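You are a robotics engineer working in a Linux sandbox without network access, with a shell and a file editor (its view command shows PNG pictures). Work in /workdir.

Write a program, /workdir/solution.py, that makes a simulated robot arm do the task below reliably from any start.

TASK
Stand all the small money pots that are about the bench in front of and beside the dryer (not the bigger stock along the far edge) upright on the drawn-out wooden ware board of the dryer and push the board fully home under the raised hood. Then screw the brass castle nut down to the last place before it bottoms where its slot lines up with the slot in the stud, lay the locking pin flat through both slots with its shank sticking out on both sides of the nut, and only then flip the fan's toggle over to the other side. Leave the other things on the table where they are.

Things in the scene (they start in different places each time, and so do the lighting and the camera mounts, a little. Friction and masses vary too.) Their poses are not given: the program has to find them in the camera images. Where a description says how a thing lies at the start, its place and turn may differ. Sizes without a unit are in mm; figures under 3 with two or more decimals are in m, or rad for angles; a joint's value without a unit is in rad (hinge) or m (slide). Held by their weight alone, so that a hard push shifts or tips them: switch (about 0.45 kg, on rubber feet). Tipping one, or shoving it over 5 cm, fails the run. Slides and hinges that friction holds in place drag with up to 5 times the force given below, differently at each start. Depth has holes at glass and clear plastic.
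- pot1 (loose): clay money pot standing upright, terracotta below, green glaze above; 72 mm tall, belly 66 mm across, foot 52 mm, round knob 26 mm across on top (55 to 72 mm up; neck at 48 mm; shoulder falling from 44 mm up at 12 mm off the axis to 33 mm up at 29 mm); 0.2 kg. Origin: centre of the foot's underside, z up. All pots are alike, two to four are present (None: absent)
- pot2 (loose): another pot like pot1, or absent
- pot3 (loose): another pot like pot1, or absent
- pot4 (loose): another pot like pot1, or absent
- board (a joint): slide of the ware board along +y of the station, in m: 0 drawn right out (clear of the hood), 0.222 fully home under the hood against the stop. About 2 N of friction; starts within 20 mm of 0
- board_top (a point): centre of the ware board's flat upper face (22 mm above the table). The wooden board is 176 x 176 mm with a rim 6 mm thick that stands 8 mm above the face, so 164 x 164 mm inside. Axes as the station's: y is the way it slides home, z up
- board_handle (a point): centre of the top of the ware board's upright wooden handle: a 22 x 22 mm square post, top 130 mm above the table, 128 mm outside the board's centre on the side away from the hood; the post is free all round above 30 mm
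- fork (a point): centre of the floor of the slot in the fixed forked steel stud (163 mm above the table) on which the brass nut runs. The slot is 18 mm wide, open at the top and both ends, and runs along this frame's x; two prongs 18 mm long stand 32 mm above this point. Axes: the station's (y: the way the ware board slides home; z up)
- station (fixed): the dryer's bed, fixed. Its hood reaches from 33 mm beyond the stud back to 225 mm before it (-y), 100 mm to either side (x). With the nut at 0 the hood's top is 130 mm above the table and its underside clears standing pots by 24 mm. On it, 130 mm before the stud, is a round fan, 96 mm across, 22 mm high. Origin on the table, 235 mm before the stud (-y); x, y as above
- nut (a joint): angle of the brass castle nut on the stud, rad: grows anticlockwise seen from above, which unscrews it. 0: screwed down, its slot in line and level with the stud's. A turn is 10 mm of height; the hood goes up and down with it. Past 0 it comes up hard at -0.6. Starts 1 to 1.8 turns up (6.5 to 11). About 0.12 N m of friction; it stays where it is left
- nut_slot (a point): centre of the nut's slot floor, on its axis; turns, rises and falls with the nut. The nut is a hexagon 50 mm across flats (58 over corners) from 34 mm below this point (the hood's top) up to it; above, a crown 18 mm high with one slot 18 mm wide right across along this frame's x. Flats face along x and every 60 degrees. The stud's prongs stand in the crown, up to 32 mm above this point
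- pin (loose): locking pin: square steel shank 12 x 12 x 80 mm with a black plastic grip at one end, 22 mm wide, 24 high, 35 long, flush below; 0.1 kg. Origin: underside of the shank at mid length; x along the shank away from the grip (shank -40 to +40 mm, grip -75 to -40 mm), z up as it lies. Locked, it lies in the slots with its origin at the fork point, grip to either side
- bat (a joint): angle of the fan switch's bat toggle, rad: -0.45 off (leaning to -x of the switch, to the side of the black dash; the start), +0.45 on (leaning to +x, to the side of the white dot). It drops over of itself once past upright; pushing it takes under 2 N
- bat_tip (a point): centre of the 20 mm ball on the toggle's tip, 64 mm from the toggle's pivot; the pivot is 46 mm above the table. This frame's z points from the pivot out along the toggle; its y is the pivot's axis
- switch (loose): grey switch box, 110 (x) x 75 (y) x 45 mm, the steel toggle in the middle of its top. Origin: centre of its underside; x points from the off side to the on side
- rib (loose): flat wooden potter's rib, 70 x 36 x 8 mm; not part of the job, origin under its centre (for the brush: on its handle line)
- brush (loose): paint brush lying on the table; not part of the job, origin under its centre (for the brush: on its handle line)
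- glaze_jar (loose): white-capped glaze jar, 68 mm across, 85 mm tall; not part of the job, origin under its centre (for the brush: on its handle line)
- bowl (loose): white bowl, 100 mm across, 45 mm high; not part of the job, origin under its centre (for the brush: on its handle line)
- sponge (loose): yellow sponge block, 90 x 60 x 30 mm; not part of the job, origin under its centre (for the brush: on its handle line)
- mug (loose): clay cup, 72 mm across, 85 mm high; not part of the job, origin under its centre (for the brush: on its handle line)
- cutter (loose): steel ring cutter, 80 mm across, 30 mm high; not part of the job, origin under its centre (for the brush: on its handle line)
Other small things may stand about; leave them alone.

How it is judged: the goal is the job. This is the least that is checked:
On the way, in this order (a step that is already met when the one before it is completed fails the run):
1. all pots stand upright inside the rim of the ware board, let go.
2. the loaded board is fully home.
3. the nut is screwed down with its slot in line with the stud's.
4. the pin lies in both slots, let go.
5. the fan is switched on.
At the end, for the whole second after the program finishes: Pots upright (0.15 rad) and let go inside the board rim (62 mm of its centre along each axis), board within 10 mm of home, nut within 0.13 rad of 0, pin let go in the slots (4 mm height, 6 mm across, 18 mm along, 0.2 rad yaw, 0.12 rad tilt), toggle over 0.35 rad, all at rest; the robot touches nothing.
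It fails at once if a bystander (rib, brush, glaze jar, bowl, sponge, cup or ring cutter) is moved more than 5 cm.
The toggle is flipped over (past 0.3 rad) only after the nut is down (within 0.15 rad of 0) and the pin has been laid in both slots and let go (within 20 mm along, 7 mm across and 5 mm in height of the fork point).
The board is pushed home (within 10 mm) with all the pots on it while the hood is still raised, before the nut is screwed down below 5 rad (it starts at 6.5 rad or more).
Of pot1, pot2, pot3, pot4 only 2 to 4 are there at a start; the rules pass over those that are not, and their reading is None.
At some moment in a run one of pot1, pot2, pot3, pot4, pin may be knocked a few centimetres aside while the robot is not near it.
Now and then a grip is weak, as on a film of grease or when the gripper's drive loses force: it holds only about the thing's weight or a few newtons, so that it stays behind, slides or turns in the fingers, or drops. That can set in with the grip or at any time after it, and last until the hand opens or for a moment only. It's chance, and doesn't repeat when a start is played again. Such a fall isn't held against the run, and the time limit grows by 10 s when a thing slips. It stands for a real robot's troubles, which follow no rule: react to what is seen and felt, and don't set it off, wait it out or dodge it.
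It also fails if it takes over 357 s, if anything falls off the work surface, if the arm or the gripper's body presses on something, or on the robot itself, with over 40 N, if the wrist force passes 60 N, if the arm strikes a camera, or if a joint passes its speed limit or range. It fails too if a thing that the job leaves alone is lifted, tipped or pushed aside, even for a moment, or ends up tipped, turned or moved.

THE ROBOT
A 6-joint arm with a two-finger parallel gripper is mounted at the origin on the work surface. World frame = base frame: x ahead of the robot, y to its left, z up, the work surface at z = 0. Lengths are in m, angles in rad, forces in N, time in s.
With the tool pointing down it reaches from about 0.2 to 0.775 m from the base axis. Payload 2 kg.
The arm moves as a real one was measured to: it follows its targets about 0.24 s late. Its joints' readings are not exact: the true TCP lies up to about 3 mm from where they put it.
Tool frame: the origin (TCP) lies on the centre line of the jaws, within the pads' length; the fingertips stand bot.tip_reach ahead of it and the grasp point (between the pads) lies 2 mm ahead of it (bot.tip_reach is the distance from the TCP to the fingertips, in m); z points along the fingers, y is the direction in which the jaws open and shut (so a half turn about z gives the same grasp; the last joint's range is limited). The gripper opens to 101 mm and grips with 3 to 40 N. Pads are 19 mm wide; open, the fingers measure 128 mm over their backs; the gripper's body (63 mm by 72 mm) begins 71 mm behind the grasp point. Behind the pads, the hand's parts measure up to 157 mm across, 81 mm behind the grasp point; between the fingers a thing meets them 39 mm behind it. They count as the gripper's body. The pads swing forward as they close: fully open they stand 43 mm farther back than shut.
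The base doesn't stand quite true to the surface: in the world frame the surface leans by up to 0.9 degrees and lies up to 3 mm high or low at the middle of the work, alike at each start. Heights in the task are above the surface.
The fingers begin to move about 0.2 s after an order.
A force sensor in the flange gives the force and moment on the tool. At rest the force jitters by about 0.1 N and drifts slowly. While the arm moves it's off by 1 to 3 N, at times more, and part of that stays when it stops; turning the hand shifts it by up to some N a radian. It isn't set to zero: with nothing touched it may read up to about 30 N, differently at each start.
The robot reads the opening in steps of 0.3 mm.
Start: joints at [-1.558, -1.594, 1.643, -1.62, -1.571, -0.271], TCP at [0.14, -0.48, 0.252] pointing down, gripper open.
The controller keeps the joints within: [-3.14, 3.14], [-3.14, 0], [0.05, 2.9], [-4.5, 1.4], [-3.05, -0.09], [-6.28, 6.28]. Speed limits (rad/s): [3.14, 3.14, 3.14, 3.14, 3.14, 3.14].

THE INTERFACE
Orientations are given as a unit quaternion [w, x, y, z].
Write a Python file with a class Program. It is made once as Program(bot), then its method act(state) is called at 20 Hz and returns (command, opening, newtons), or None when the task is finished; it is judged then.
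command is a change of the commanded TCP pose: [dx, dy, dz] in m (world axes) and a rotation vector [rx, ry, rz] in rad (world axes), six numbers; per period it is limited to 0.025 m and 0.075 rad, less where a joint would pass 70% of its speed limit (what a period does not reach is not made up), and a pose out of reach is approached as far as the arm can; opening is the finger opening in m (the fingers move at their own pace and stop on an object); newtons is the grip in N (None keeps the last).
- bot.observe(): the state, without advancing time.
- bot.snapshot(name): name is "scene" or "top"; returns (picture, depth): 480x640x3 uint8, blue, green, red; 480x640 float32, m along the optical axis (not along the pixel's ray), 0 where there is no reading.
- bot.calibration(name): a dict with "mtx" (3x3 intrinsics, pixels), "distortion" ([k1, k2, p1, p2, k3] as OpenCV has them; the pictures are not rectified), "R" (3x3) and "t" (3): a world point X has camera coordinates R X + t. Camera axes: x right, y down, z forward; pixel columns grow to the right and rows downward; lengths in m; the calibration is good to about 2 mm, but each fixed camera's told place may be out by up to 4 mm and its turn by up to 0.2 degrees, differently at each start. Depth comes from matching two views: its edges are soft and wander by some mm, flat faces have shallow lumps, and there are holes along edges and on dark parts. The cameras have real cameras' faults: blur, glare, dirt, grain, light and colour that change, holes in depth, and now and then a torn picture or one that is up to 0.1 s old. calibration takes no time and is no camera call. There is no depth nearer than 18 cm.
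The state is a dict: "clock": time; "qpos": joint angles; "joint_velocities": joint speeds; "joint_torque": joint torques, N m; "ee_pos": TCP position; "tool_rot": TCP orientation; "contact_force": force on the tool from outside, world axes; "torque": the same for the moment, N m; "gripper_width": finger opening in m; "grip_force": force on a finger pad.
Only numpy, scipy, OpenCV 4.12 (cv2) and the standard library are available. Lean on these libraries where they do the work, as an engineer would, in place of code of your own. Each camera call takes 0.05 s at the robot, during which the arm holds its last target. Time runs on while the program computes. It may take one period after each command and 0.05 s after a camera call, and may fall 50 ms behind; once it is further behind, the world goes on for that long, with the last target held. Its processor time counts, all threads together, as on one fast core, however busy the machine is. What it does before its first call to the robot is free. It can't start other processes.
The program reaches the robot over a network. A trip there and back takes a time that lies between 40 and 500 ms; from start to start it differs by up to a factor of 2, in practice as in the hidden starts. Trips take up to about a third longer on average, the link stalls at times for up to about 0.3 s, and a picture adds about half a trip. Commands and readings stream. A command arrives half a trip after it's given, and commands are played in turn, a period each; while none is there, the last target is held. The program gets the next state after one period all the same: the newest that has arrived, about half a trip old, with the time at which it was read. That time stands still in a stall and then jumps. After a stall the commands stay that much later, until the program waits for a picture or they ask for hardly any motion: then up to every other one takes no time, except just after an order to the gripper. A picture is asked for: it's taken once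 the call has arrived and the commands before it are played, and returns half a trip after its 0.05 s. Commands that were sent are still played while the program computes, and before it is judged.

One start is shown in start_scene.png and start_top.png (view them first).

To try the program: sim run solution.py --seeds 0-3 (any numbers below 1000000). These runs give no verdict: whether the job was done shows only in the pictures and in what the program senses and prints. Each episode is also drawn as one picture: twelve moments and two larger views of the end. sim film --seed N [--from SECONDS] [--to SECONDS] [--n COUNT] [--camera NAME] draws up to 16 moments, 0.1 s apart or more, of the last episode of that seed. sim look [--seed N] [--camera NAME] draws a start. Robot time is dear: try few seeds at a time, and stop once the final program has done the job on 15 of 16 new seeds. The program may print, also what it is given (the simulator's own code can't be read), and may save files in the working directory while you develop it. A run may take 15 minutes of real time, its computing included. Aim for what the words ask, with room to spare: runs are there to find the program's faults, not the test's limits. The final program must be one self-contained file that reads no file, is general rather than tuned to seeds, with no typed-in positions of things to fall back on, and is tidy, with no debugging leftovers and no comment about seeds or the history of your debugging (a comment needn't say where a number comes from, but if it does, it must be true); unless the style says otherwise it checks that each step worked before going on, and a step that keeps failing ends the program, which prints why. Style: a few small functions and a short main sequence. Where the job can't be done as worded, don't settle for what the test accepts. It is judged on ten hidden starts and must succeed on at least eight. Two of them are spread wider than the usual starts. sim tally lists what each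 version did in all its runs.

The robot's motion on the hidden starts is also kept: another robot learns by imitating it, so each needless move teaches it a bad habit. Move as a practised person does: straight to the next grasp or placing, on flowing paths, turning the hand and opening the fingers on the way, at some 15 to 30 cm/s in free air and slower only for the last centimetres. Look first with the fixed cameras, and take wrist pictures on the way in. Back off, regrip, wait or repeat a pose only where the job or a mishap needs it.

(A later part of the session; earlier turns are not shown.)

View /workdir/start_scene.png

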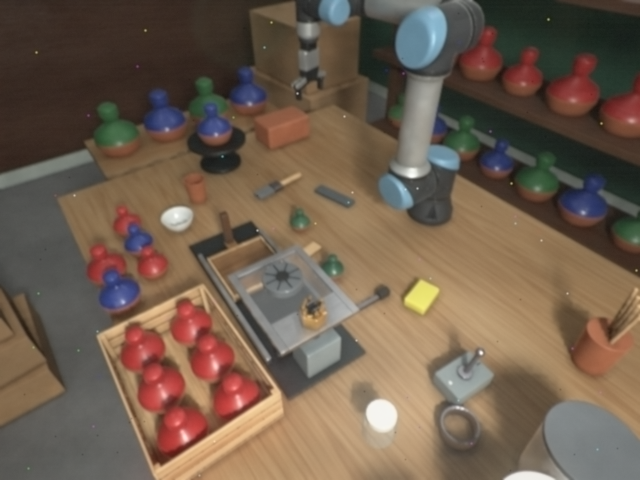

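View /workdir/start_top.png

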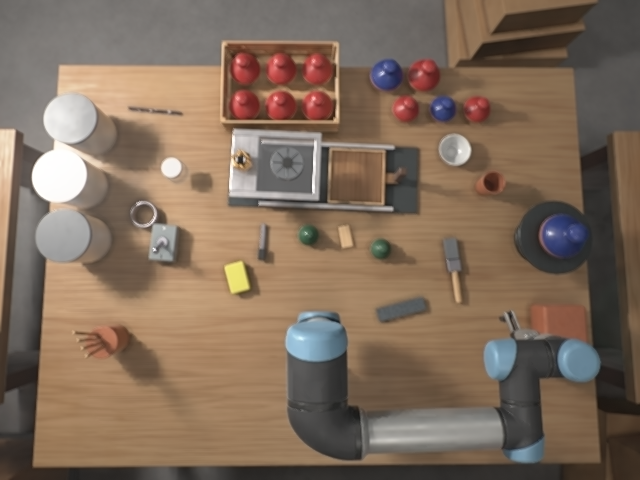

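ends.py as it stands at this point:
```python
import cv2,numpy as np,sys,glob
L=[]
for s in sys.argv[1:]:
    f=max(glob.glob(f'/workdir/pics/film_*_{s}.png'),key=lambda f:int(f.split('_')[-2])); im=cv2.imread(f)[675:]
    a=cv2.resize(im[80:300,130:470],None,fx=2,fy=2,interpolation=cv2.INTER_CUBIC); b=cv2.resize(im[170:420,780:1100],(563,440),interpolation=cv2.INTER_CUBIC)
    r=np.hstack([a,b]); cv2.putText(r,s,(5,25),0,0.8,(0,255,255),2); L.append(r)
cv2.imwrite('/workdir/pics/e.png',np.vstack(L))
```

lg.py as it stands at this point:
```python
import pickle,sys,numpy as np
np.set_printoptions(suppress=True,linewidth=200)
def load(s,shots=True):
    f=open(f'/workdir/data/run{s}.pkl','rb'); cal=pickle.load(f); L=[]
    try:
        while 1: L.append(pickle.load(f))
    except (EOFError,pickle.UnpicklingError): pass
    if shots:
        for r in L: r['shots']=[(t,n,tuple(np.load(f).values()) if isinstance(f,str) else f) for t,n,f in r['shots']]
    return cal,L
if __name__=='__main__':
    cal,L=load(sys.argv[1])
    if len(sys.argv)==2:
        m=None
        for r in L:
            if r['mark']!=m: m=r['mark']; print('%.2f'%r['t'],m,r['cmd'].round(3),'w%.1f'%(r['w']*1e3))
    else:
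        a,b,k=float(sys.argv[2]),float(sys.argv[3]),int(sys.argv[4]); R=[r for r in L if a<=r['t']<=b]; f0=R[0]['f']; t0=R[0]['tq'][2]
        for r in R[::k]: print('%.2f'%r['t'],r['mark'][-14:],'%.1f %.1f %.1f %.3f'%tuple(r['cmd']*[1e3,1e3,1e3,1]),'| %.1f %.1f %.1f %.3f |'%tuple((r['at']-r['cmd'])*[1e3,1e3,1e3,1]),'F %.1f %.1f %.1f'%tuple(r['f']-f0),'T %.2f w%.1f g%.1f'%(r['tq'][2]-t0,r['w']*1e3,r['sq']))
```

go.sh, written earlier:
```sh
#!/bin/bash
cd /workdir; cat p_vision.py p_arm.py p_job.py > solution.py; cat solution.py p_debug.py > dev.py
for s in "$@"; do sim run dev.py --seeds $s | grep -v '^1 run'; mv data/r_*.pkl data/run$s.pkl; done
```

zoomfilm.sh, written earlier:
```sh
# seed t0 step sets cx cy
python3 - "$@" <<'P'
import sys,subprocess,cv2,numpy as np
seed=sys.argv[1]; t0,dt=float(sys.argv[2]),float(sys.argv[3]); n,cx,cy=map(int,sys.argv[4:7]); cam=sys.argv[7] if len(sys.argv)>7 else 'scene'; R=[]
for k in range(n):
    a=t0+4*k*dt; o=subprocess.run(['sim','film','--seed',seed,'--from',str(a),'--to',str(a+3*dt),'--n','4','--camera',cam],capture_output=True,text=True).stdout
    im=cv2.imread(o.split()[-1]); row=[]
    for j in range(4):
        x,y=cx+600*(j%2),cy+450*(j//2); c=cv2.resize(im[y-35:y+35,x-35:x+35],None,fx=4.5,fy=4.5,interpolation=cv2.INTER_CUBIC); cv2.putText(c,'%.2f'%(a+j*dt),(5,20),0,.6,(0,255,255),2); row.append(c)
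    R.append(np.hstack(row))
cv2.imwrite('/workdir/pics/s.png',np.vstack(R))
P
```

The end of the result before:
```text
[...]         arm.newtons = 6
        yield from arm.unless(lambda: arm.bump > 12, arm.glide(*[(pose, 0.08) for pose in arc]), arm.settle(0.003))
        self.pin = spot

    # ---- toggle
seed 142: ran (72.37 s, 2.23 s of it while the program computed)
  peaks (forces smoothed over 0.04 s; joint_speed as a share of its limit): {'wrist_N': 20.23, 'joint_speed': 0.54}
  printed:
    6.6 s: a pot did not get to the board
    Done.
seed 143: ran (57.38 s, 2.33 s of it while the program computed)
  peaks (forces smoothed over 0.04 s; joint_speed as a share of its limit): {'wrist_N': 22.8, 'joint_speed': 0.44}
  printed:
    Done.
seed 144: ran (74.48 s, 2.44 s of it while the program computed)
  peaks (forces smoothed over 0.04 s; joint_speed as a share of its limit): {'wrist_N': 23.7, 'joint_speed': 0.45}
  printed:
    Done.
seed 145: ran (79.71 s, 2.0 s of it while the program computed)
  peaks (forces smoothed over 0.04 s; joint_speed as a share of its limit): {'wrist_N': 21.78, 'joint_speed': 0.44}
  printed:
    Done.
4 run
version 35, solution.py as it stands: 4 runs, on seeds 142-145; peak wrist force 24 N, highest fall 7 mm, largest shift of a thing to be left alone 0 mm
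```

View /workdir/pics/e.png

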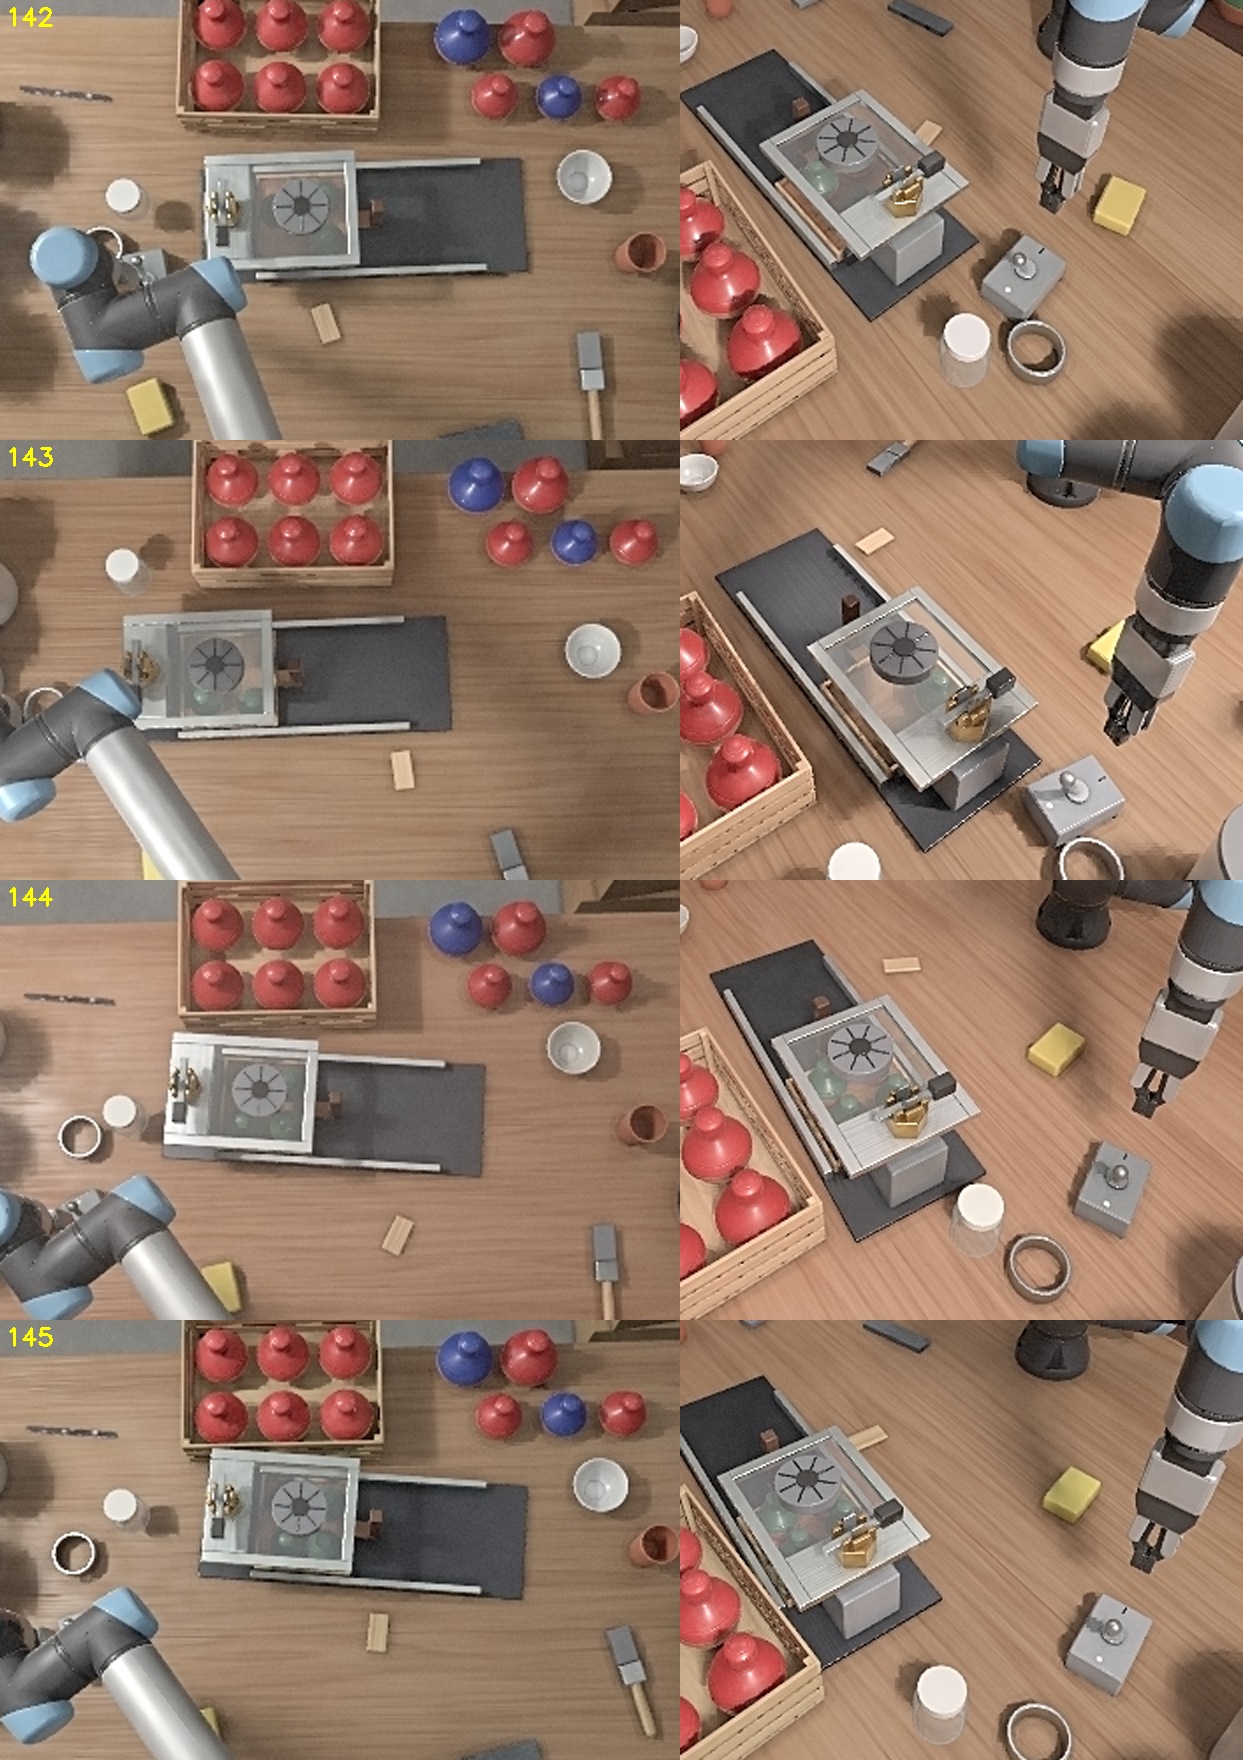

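```bash
cd /workdir && sim run solution.py --seeds 146-149 | grep -v drawn; sim tally | tail -1; python3 ends.py 146 147 148 149
```

View /workdir/pics/e.png

```text
seed 146: ran (74.82 s, 2.45 s of it while the program computed)
  peaks (forces smoothed over 0.04 s; joint_speed as a share of its limit): {'wrist_N': 18.74, 'joint_speed': 0.45}
  printed:
    6.6 s: a pot did not get to the board
    11.0 s: a pot did not get to the board
    Done.
seed 147: ran (63.26 s, 1.37 s of it while the program computed)
  peaks (forces smoothed over 0.04 s; joint_speed as a share of its limit): {'wrist_N': 28.37, 'joint_speed': 0.44}
  printed:
    Done.
seed 148: ran (74.95 s, 3.16 s of it while the program computed)
  peaks (forces smoothed over 0.04 s; joint_speed as a share of its limit): {'wrist_N': 26.74, 'joint_speed': 0.44}
  printed:
    Done.
seed 149: ran (65.03 s, 1.79 s of it while the program computed)
  peaks (forces smoothed over 0.04 s; joint_speed as a share of its limit): {'wrist_N': 24.74, 'joint_speed': 0.44}
  printed:
    Done.
4 run
version 35, solution.py as it stands: 8 runs, on seeds 142-149; peak wrist force 28 N, highest fall 7 mm, largest shift of a thing to be left alone 0 mm
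```

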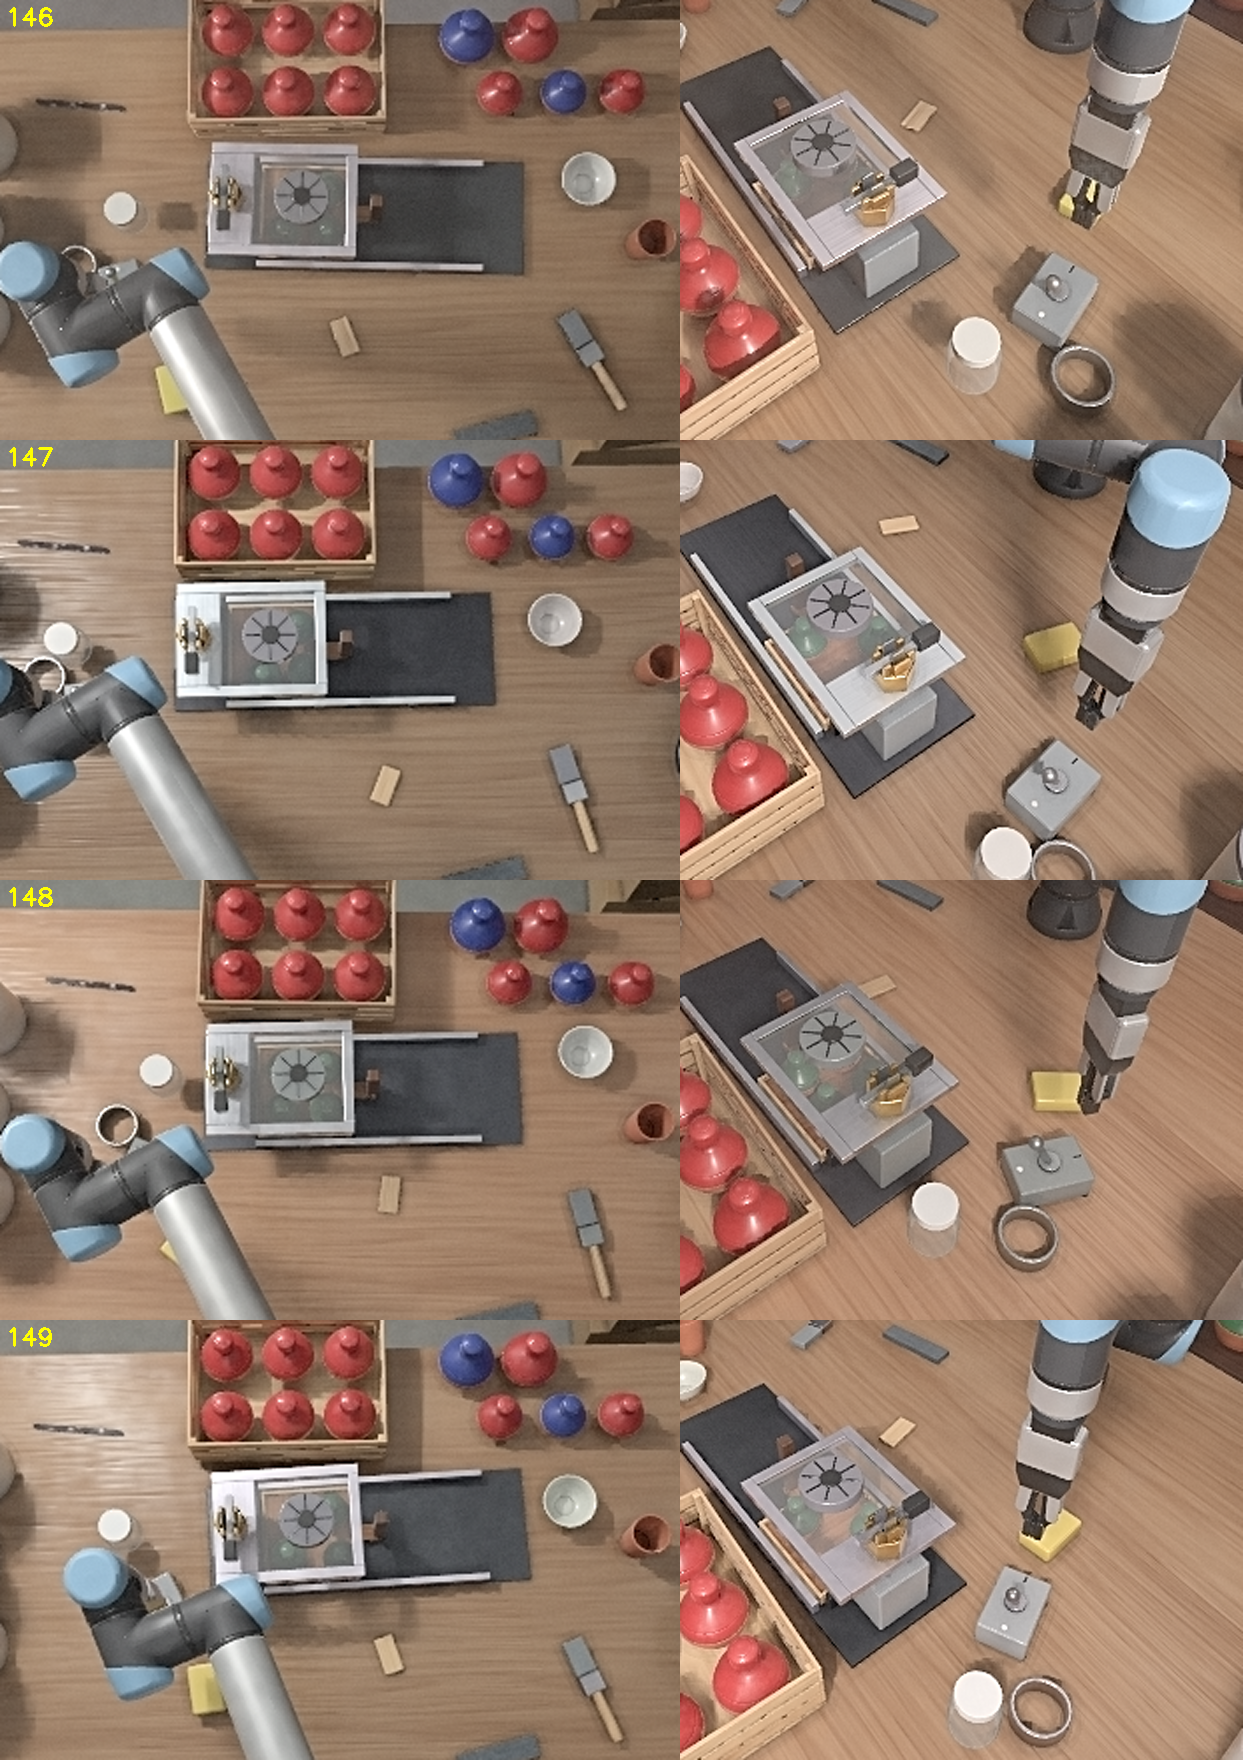

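```bash
cd /workdir && sim film --seed 146 --from 4.8 --to 15.3 --n 16; cp $(ls -t pics/part_*_146.png | head -1) pics/a.png; sim film --seed 142 --from 5 --to 8 --n 8; cp $(ls -t pics/part_*_142.png | head -1) pics/b.png; sim run solution.py --seeds 150-153 | grep -v drawn; sim tally | tail -1; python3 ends.py 150 151 152 153
```

View /workdir/pics/a.png

View /workdir/pics/b.png

View /workdir/pics/e.png

```text
picture: /workdir/pics/part_25_146.png
picture: /workdir/pics/part_26_142.png
seed 150: ran (66.16 s, 1.92 s of it while the program computed)
  peaks (forces smoothed over 0.04 s; joint_speed as a share of its limit): {'wrist_N': 24.75, 'joint_speed': 0.44}
  printed:
    Done.
seed 151: ran (56.13 s, 2.42 s of it while the program computed)
  peaks (forces smoothed over 0.04 s; joint_speed as a share of its limit): {'wrist_N': 22.74, 'joint_speed': 0.53}
  printed:
    Done.
seed 152: ran (65.18 s, 2.02 s of it while the program computed)
  peaks (forces smoothed over 0.04 s; joint_speed as a share of its limit): {'wrist_N': 27.16, 'joint_speed': 0.44}
  printed:
    Done.
seed 153: ran (59.23 s, 1.58 s of it while the program computed)
  peaks (forces smoothed over 0.04 s; joint_speed as a share of its limit): {'wrist_N': 29.71, 'joint_speed': 0.44}
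  printed:
    Done.
4 run
version 35, solution.py as it stands: 12 runs, on seeds 142-153; peak wrist force 30 N, highest fall 7 mm, largest shift of a thing to be left alone 0 mm
```

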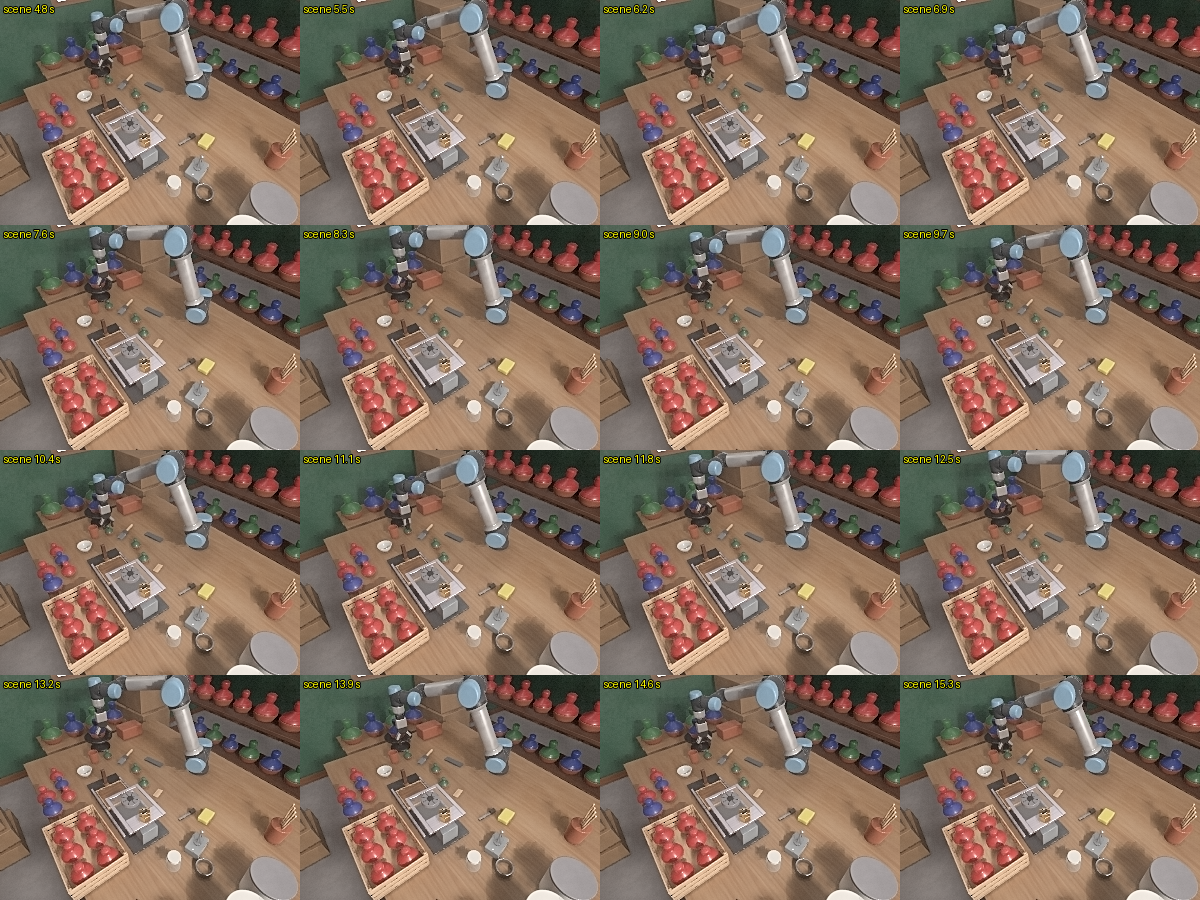

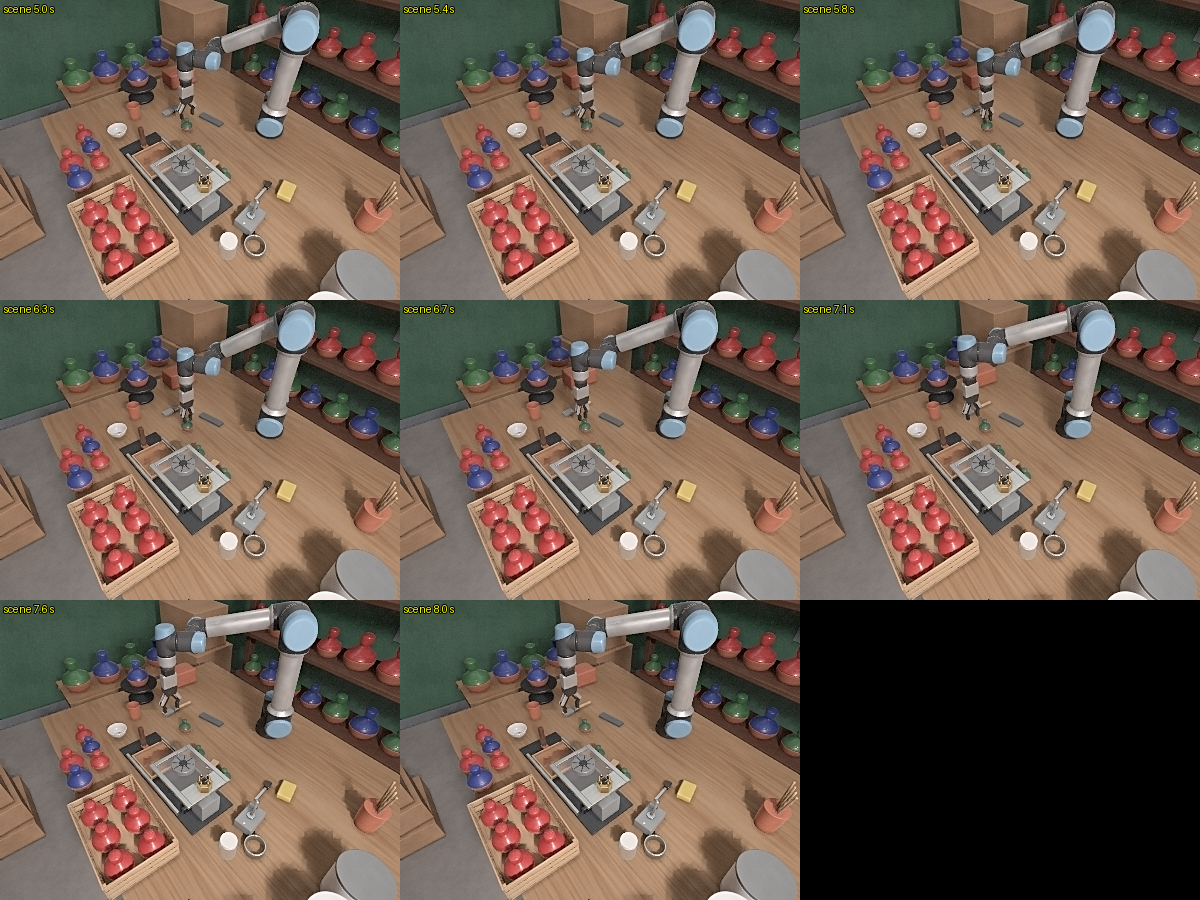

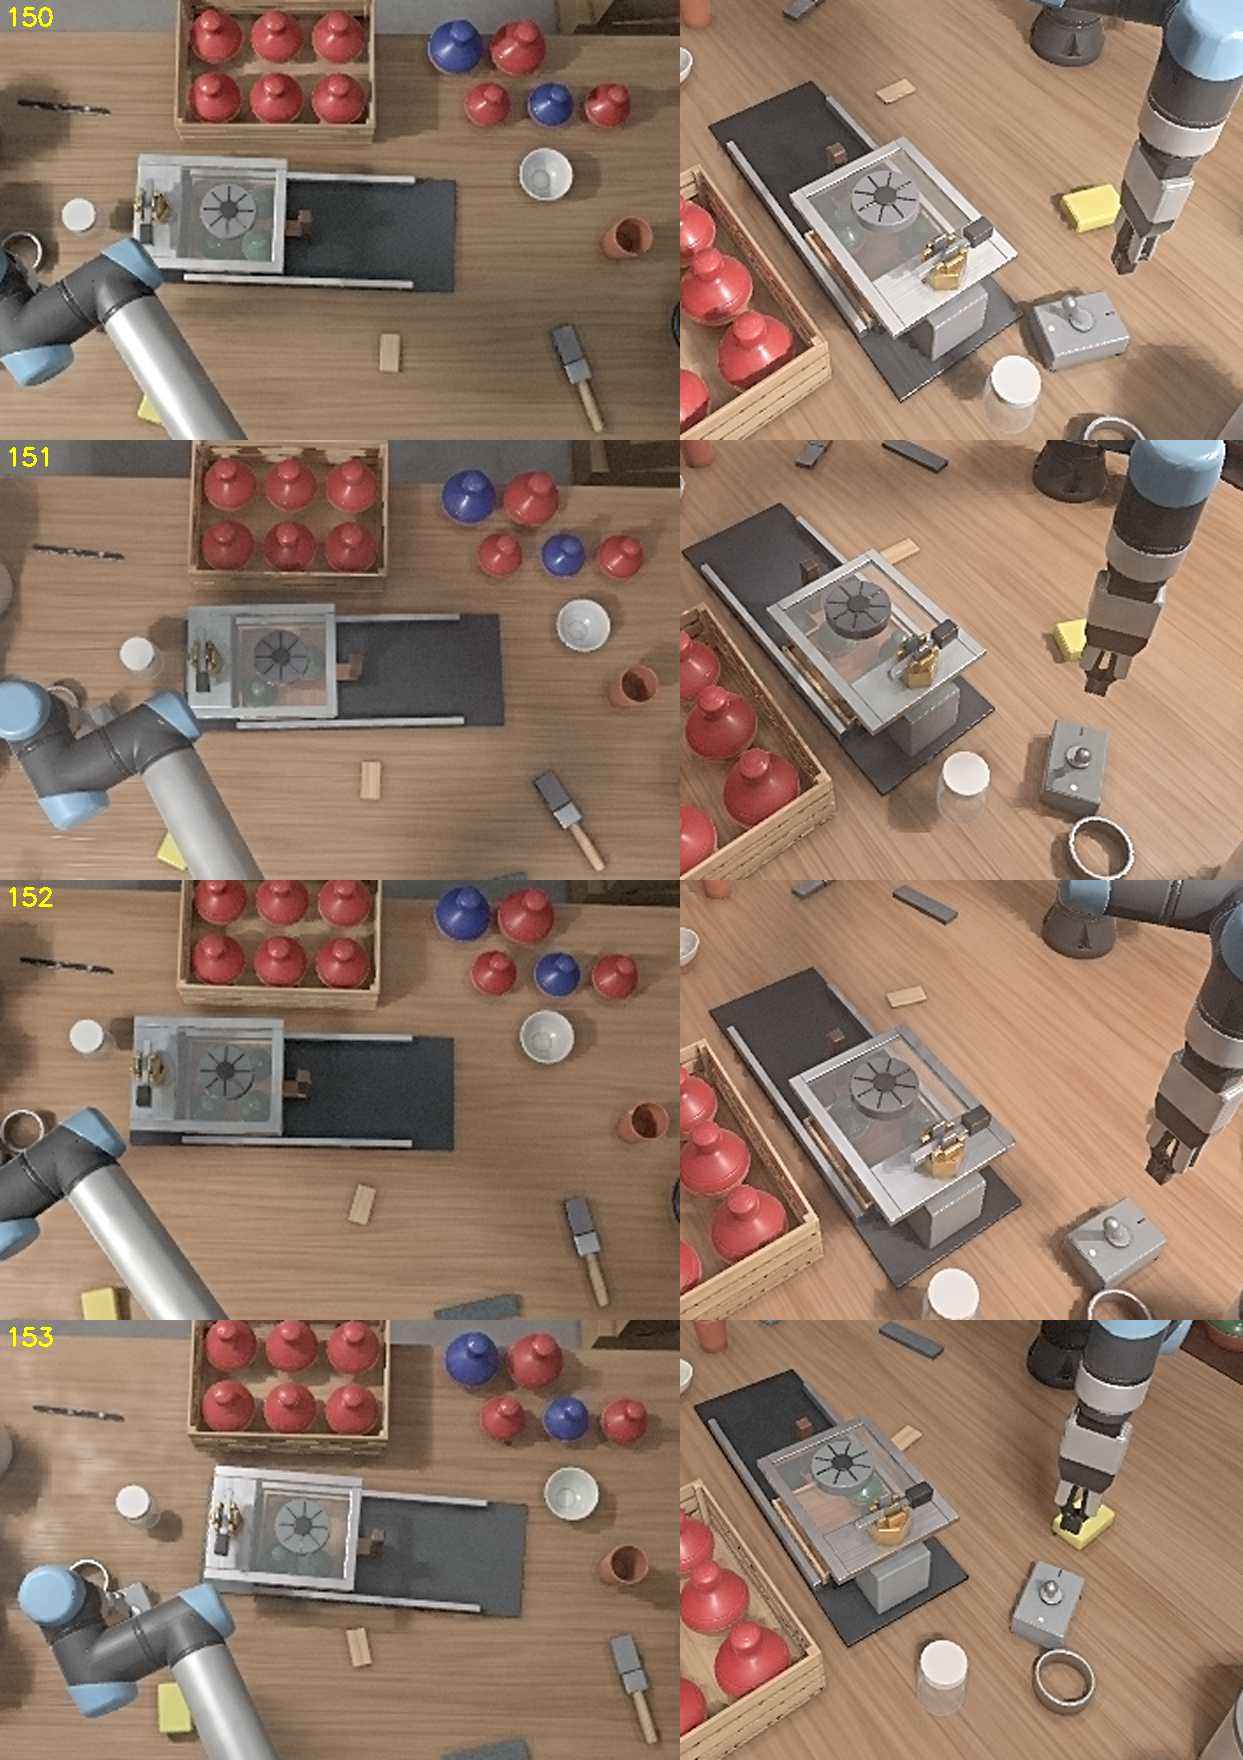

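```bash
cd /workdir && bash zoomfilm.sh 146 5.7 0.35 1 215 155; cp pics/s.png pics/z1.png; bash zoomfilm.sh 146 10.0 0.35 1 215 155; python3 -c "
import cv2,numpy as np; cv2.imwrite('pics/a.png',np.vstack([cv2.imread('pics/z1.png'),cv2.imread('pics/s.png')]))"; ./go.sh 146; python3 lg.py 146 5 7.5 2
```

View /workdir/pics/a.png

```text
seed 146: ran (65.39 s, 2.01 s of it while the program computed)
  peaks (forces smoothed over 0.04 s; joint_speed as a share of its limit): {'wrist_N': 20.91, 'joint_speed': 0.45}
  printed:
    pots [0.78, 0.77, 0.74] [[-199.0, 25.0, 0.0], [-234.0, -130.0, 0.0], [-154.0, -392.0, 0.0]]
    see pin [(0.85, [0.387, 0.261, 0.0], 0.0)]
    survey [ 0.6136 -0.0107 -0.0327] 0.0097 8.87 8.68 3
    spot 0.74 [ 0.4 -1. ]
    spot 0.63 [2.3 1.2]
    spot 0.77 [-0.7 -0.6]
    pots [0.65, 0.48, 0.44] [[39.0, -45.0, 22.0], [-40.0, -45.0, 22.0], [-40.0, 38.0, 22.0]]
    centre 0.0219 -2.1 [-0.1  0.  -0. ]
    home 0.0002 True 3.6 0.021910000000000002
    centre 0.051 -14.0 [-1.4 -0.7 -0. ]
    stop -0.581 1.23 0.049454000000000005 0.049454000000000005
    axis [ 0.3 -5.3] 0.004837976657302984
    centre 0.0498 0.6 [ 0.  0. -0.]
    nut width 0.049454000000000005
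    hold 0.011 -0.055 0.045
    spot pin 0.79 0.79 [[-0.7, -0.8, 0.0], [-0.6, 1.7, 0.0]]
    hold 0.011 -0.055 0.045
    level 109 [0.00134398 0.01183736]
    grip 168 [ 0.0023 -0.0008 -0.0004]
    grip 164 [ 0.0029 -0.0005  0.    ]
    Done.
seed 146 drawn, picture: /workdir/pics/film_109_146.png
5.03 t/lower/unless 443.5 -505.0 67.0 -1.603 | 0.1 -0.3 26.8 -0.000 | F 0.0 0.0 0.0 T 0.00 w56.0 g0.0
5.14 t/lower/unless 443.5 -505.0 66.8 -1.603 | 0.1 -0.1 15.5 -0.000 | F 0.2 0.3 -1.0 T 0.01 w56.0 g0.0
5.23 t/lower/unless 443.5 -505.0 66.8 -1.603 | 0.0 -0.0 8.8 -0.000 | F -0.2 1.0 0.4 T 0.01 w56.0 g0.0
5.33 ke/close/until 443.5 -505.0 66.8 -1.603 | 0.0 -0.0 4.4 -0.000 | F 0.0 0.3 0.6 T 0.02 w56.0 g0.0
5.44 ke/close/until 443.5 -505.0 66.8 -1.603 | -0.0 0.0 1.8 -0.000 | F -0.4 0.1 0.5 T 0.01 w56.0 g0.0
5.54 ke/close/until 443.5 -505.0 66.8 -1.603 | 0.0 0.0 0.8 -0.000 | F -0.1 0.2 0.3 T 0.02 w56.0 g0.0
5.63 ke/close/until 443.5 -505.0 66.8 -1.603 | 0.0 0.0 0.4 -0.000 | F -0.2 -0.1 0.3 T 0.02 w54.8 g0.0
5.73 ke/close/until 443.5 -505.0 66.8 -1.603 | 0.0 0.0 0.1 -0.000 | F -0.2 0.1 0.3 T 0.03 w42.6 g0.0
5.83 ke/close/until 443.5 -505.0 66.8 -1.603 | 0.0 0.0 0.1 -0.000 | F -1.1 0.1 2.5 T 0.02 w29.7 g1.1
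5.93 ke/close/until 443.5 -505.0 66.8 -1.603 | 0.1 -0.1 0.3 0.000 | F -0.2 0.2 2.7 T 0.03 w25.0 g13.5
6.03 ot_down/unless 443.5 -505.0 68.3 -1.603 | 0.1 -0.1 -1.2 0.000 | F -0.2 0.3 3.0 T 0.03 w25.0 g13.6
6.13 ot_down/unless 443.7 -504.7 76.7 -1.603 | -0.1 -0.4 -9.7 0.000 | F 0.0 0.4 3.0 T 0.02 w25.0 g13.6
6.24 ot_down/unless 446.0 -500.9 93.2 -1.603 | -2.4 -4.3 -26.2 0.000 | F 0.1 0.2 1.9 T 0.02 w25.0 g13.5
6.33 ot_down/unless 452.8 -489.4 111.4 -1.603 | -9.3 -15.4 -43.9 0.000 | F -0.2 0.2 -2.1 T 0.02 w25.0 g13.6
6.44 ot_down/unless 463.9 -470.8 125.7 -1.603 | -20.3 -33.7 -53.9 -0.000 | F 0.1 0.5 -3.0 T 0.01 w25.0 g13.6
6.54 ot_down/unless 476.6 -449.2 138.0 -1.603 | -31.8 -53.3 -56.3 -0.000 | F -0.2 -0.8 -4.5 T -0.00 w25.0 g13.6
6.64 ot_down/unless 489.5 -427.5 150.2 -1.603 | -40.7 -68.8 -54.6 -0.001 | F 0.5 -0.1 -3.0 T 0.02 w25.0 g13.6
6.74 ot_down/unless 502.4 -405.9 162.3 -1.603 | -46.2 -78.5 -52.1 -0.001 | F -0.2 -0.4 -1.2 T -0.00 w25.0 g13.6
6.83 ot_down/unless 515.2 -384.2 174.5 -1.603 | -50.7 -86.5 -52.7 -0.000 | F -0.8 -0.7 -1.4 T -0.01 w25.0 g13.6
6.92 ot_down/unless 528.1 -362.5 186.7 -1.603 | -53.0 -90.8 -52.9 -0.000 | F -1.7 -0.7 -1.1 T -0.01 w25.0 g13.6
7.03 ot_down/unless 541.0 -340.8 198.8 -1.603 | -52.6 -90.4 -51.4 -0.000 | F -0.1 0.0 -2.2 T -0.00 w25.0 g13.6
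7.14 ot_down/unless 553.9 -319.0 210.6 -1.603 | -50.7 -87.4 -48.9 -0.000 | F -1.4 2.0 -1.0 T 0.00 w25.0 g13.6
7.24 ot_down/unless 567.1 -296.8 220.2 -1.603 | -51.1 -88.2 -46.2 -0.000 | F -1.5 1.9 -0.6 T -0.01 w25.0 g13.6
7.34 ot_down/unless 580.8 -273.8 225.3 -1.603 | -51.9 -89.7 -39.2 -0.000 | F -0.8 1.1 -1.7 T -0.00 w25.0 g13.6
7.44 ot_down/unless 594.9 -249.9 226.7 -1.603 | -53.2 -91.8 -28.6 -0.000 | F -1.3 -0.4 -2.4 T 0.01 w25.0 g13.6
```

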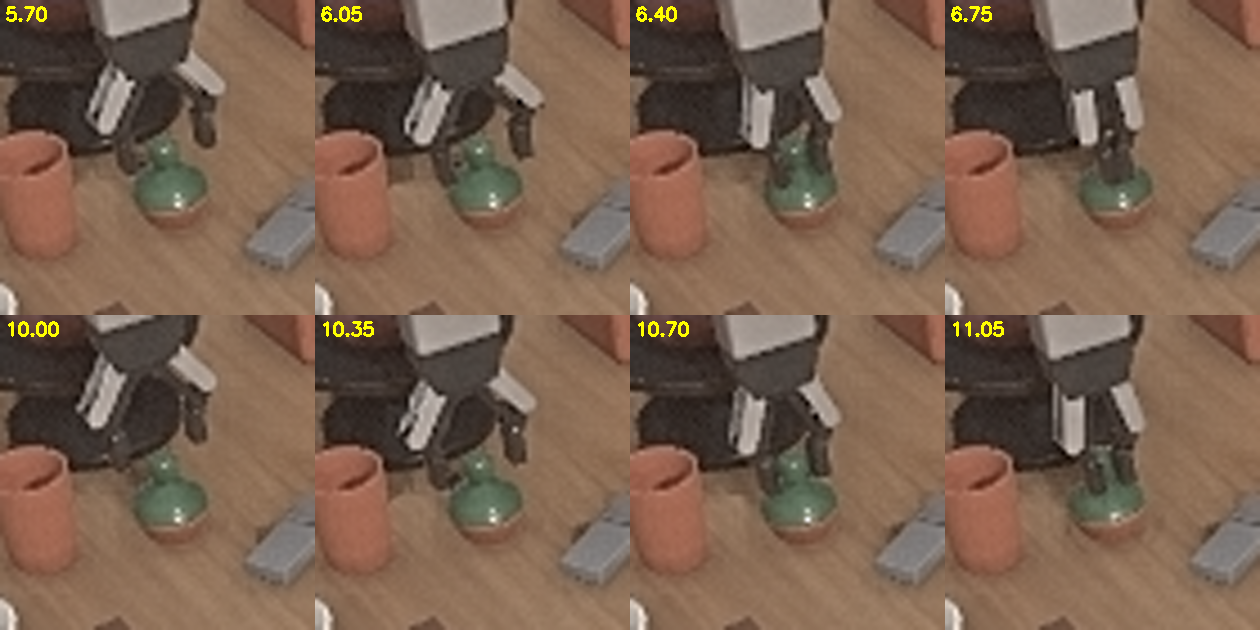

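```bash
cd /workdir && md5sum solution.py && wc -l solution.py && grep -n "print(\|^import\|^from" solution.py; echo "--- leftovers:"; grep -n -i "seed\|debug\|pickle\|savez\|imwrite\|/workdir\|TODO" solution.py; echo "--- runs:"; timeout 420 sim run solution.py --seeds 154-157 | grep -v drawn; timeout 20 sim tally | tail -1; timeout 30 python3 ends.py 154 155 156 157
```

```text
c5326e76a1f622463f1faec0d7378927  solution.py
1171 solution.py
5:from collections import deque
7:import cv2
8:import numpy as np
9:from scipy import ndimage, optimize
10:from scipy.spatial.transform import Rotation
156:    A layer is (height, footprint(x, y), votes(view)). Each place is judged by the views that see it,
172:        masks = [footprint(u, v).astype(np.float32) for _, footprint, _ in layers]
656:            print(f"{self.arm.clock:.1f} s: the pin has been knocked out of place")
659:        print("Done.")
667:            print(f"{self.arm.clock:.1f} s: {trouble} yet")
794:                print(f"{self.arm.clock:.1f} s: a pot did not get to the board")
1169:            print("Stopped:", reason)
--- leftovers:
--- runs:
seed 154: ran (65.42 s, 1.79 s of it while the program computed)
  peaks (forces smoothed over 0.04 s; joint_speed as a share of its limit): {'wrist_N': 23.56, 'joint_speed': 0.44}
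  printed:
    Done.
seed 155: ran (64.09 s, 1.86 s of it while the program computed)
  peaks (forces smoothed over 0.04 s; joint_speed as a share of its limit): {'wrist_N': 20.04, 'joint_speed': 0.44}
  printed:
    Done.
seed 156: ran (54.02 s, 1.84 s of it while the program computed)
  peaks (forces smoothed over 0.04 s; joint_speed as a share of its limit): {'wrist_N': 20.46, 'joint_speed': 0.44}
  printed:
    Done.
seed 157: ran (56.78 s, 1.88 s of it while the program computed)
  peaks (forces smoothed over 0.04 s; joint_speed as a share of its limit): {'wrist_N': 22.84, 'joint_speed': 0.44}
  printed:
    Done.
4 run
version 36, dev.py: 1 runs, on seeds 146; peak wrist force 21 N, highest fall 0 mm, largest shift of a thing to be left alone 0 mm
```

View /workdir/pics/e.png

```bash
cd /workdir && timeout 20 sim tally | tail -22; md5sum solution.py
```

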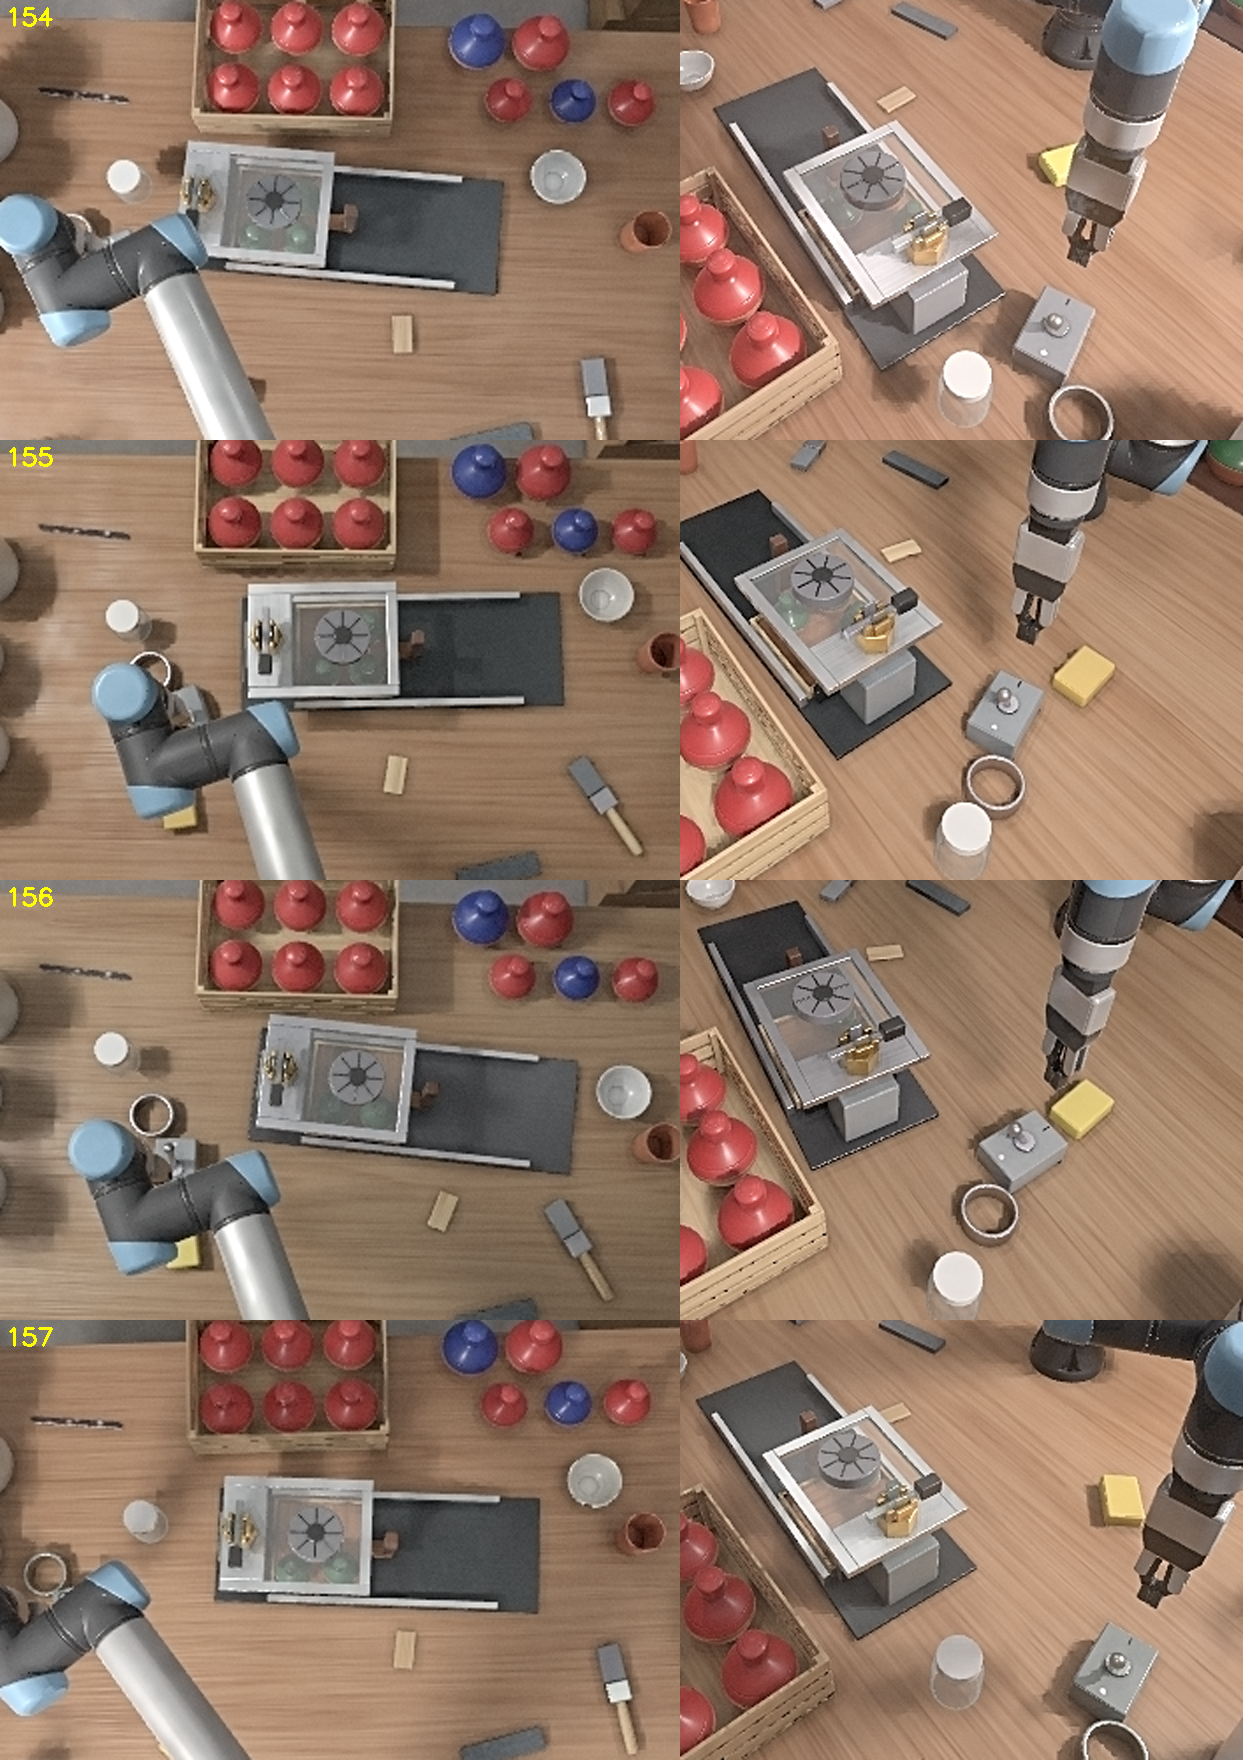

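```text
versions 1-24: 57 runs
version 25, dev.py: 1 runs, on seeds 107; peak wrist force 9 N, highest fall 0 mm, largest shift of a thing to be left alone 0 mm
version 26, solution.py: 4 runs, on seeds 114-117; peak wrist force 64 N, highest fall 15 mm, largest shift of a thing to be left alone 0 mm
version 27, dev.py: 2 runs, on seeds 114,117; peak wrist force 63 N, highest fall 0 mm, largest shift of a thing to be left alone 0 mm
version 28, dev.py: 3 runs, on seeds 114,119,123; peak wrist force 61 N, highest fall 1 mm, largest shift of a thing to be left alone 0 mm
version 29, solution.py: 8 runs, on seeds 118-125; peak wrist force 61 N, highest fall 1 mm, largest shift of a thing to be left alone 24 mm
version 30, dev.py: 3 runs, on seeds 122-123,127; peak wrist force 23 N, highest fall 0 mm, largest shift of a thing to be left alone 24 mm
version 31, solution.py: 4 runs, on seeds 126-129; peak wrist force 28 N, highest fall 0 mm, largest shift of a thing to be left alone 19 mm
version 32, solution.py: 12 runs, on seeds 130-141; peak wrist force 41 N, highest fall 54 mm, largest shift of a thing to be left alone 3 mm
version 33, dev.py: 1 runs, on seeds 138; peak wrist force 20 N, highest fall 51 mm, largest shift of a thing to be left alone 0 mm
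version 34, dev.py: 1 runs, on seeds 138; peak wrist force 30 N, highest fall 4 mm, largest shift of a thing to be left alone 0 mm
version 35, solution.py as it stands: 16 runs, on seeds 142-157; peak wrist force 30 N, highest fall 7 mm, largest shift of a thing to be left alone 1 mm
version 36, dev.py: 1 runs, on seeds 146; peak wrist force 21 N, highest fall 0 mm, largest shift of a thing to be left alone 0 mm
c5326e76a1f622463f1faec0d7378927  solution.py
```

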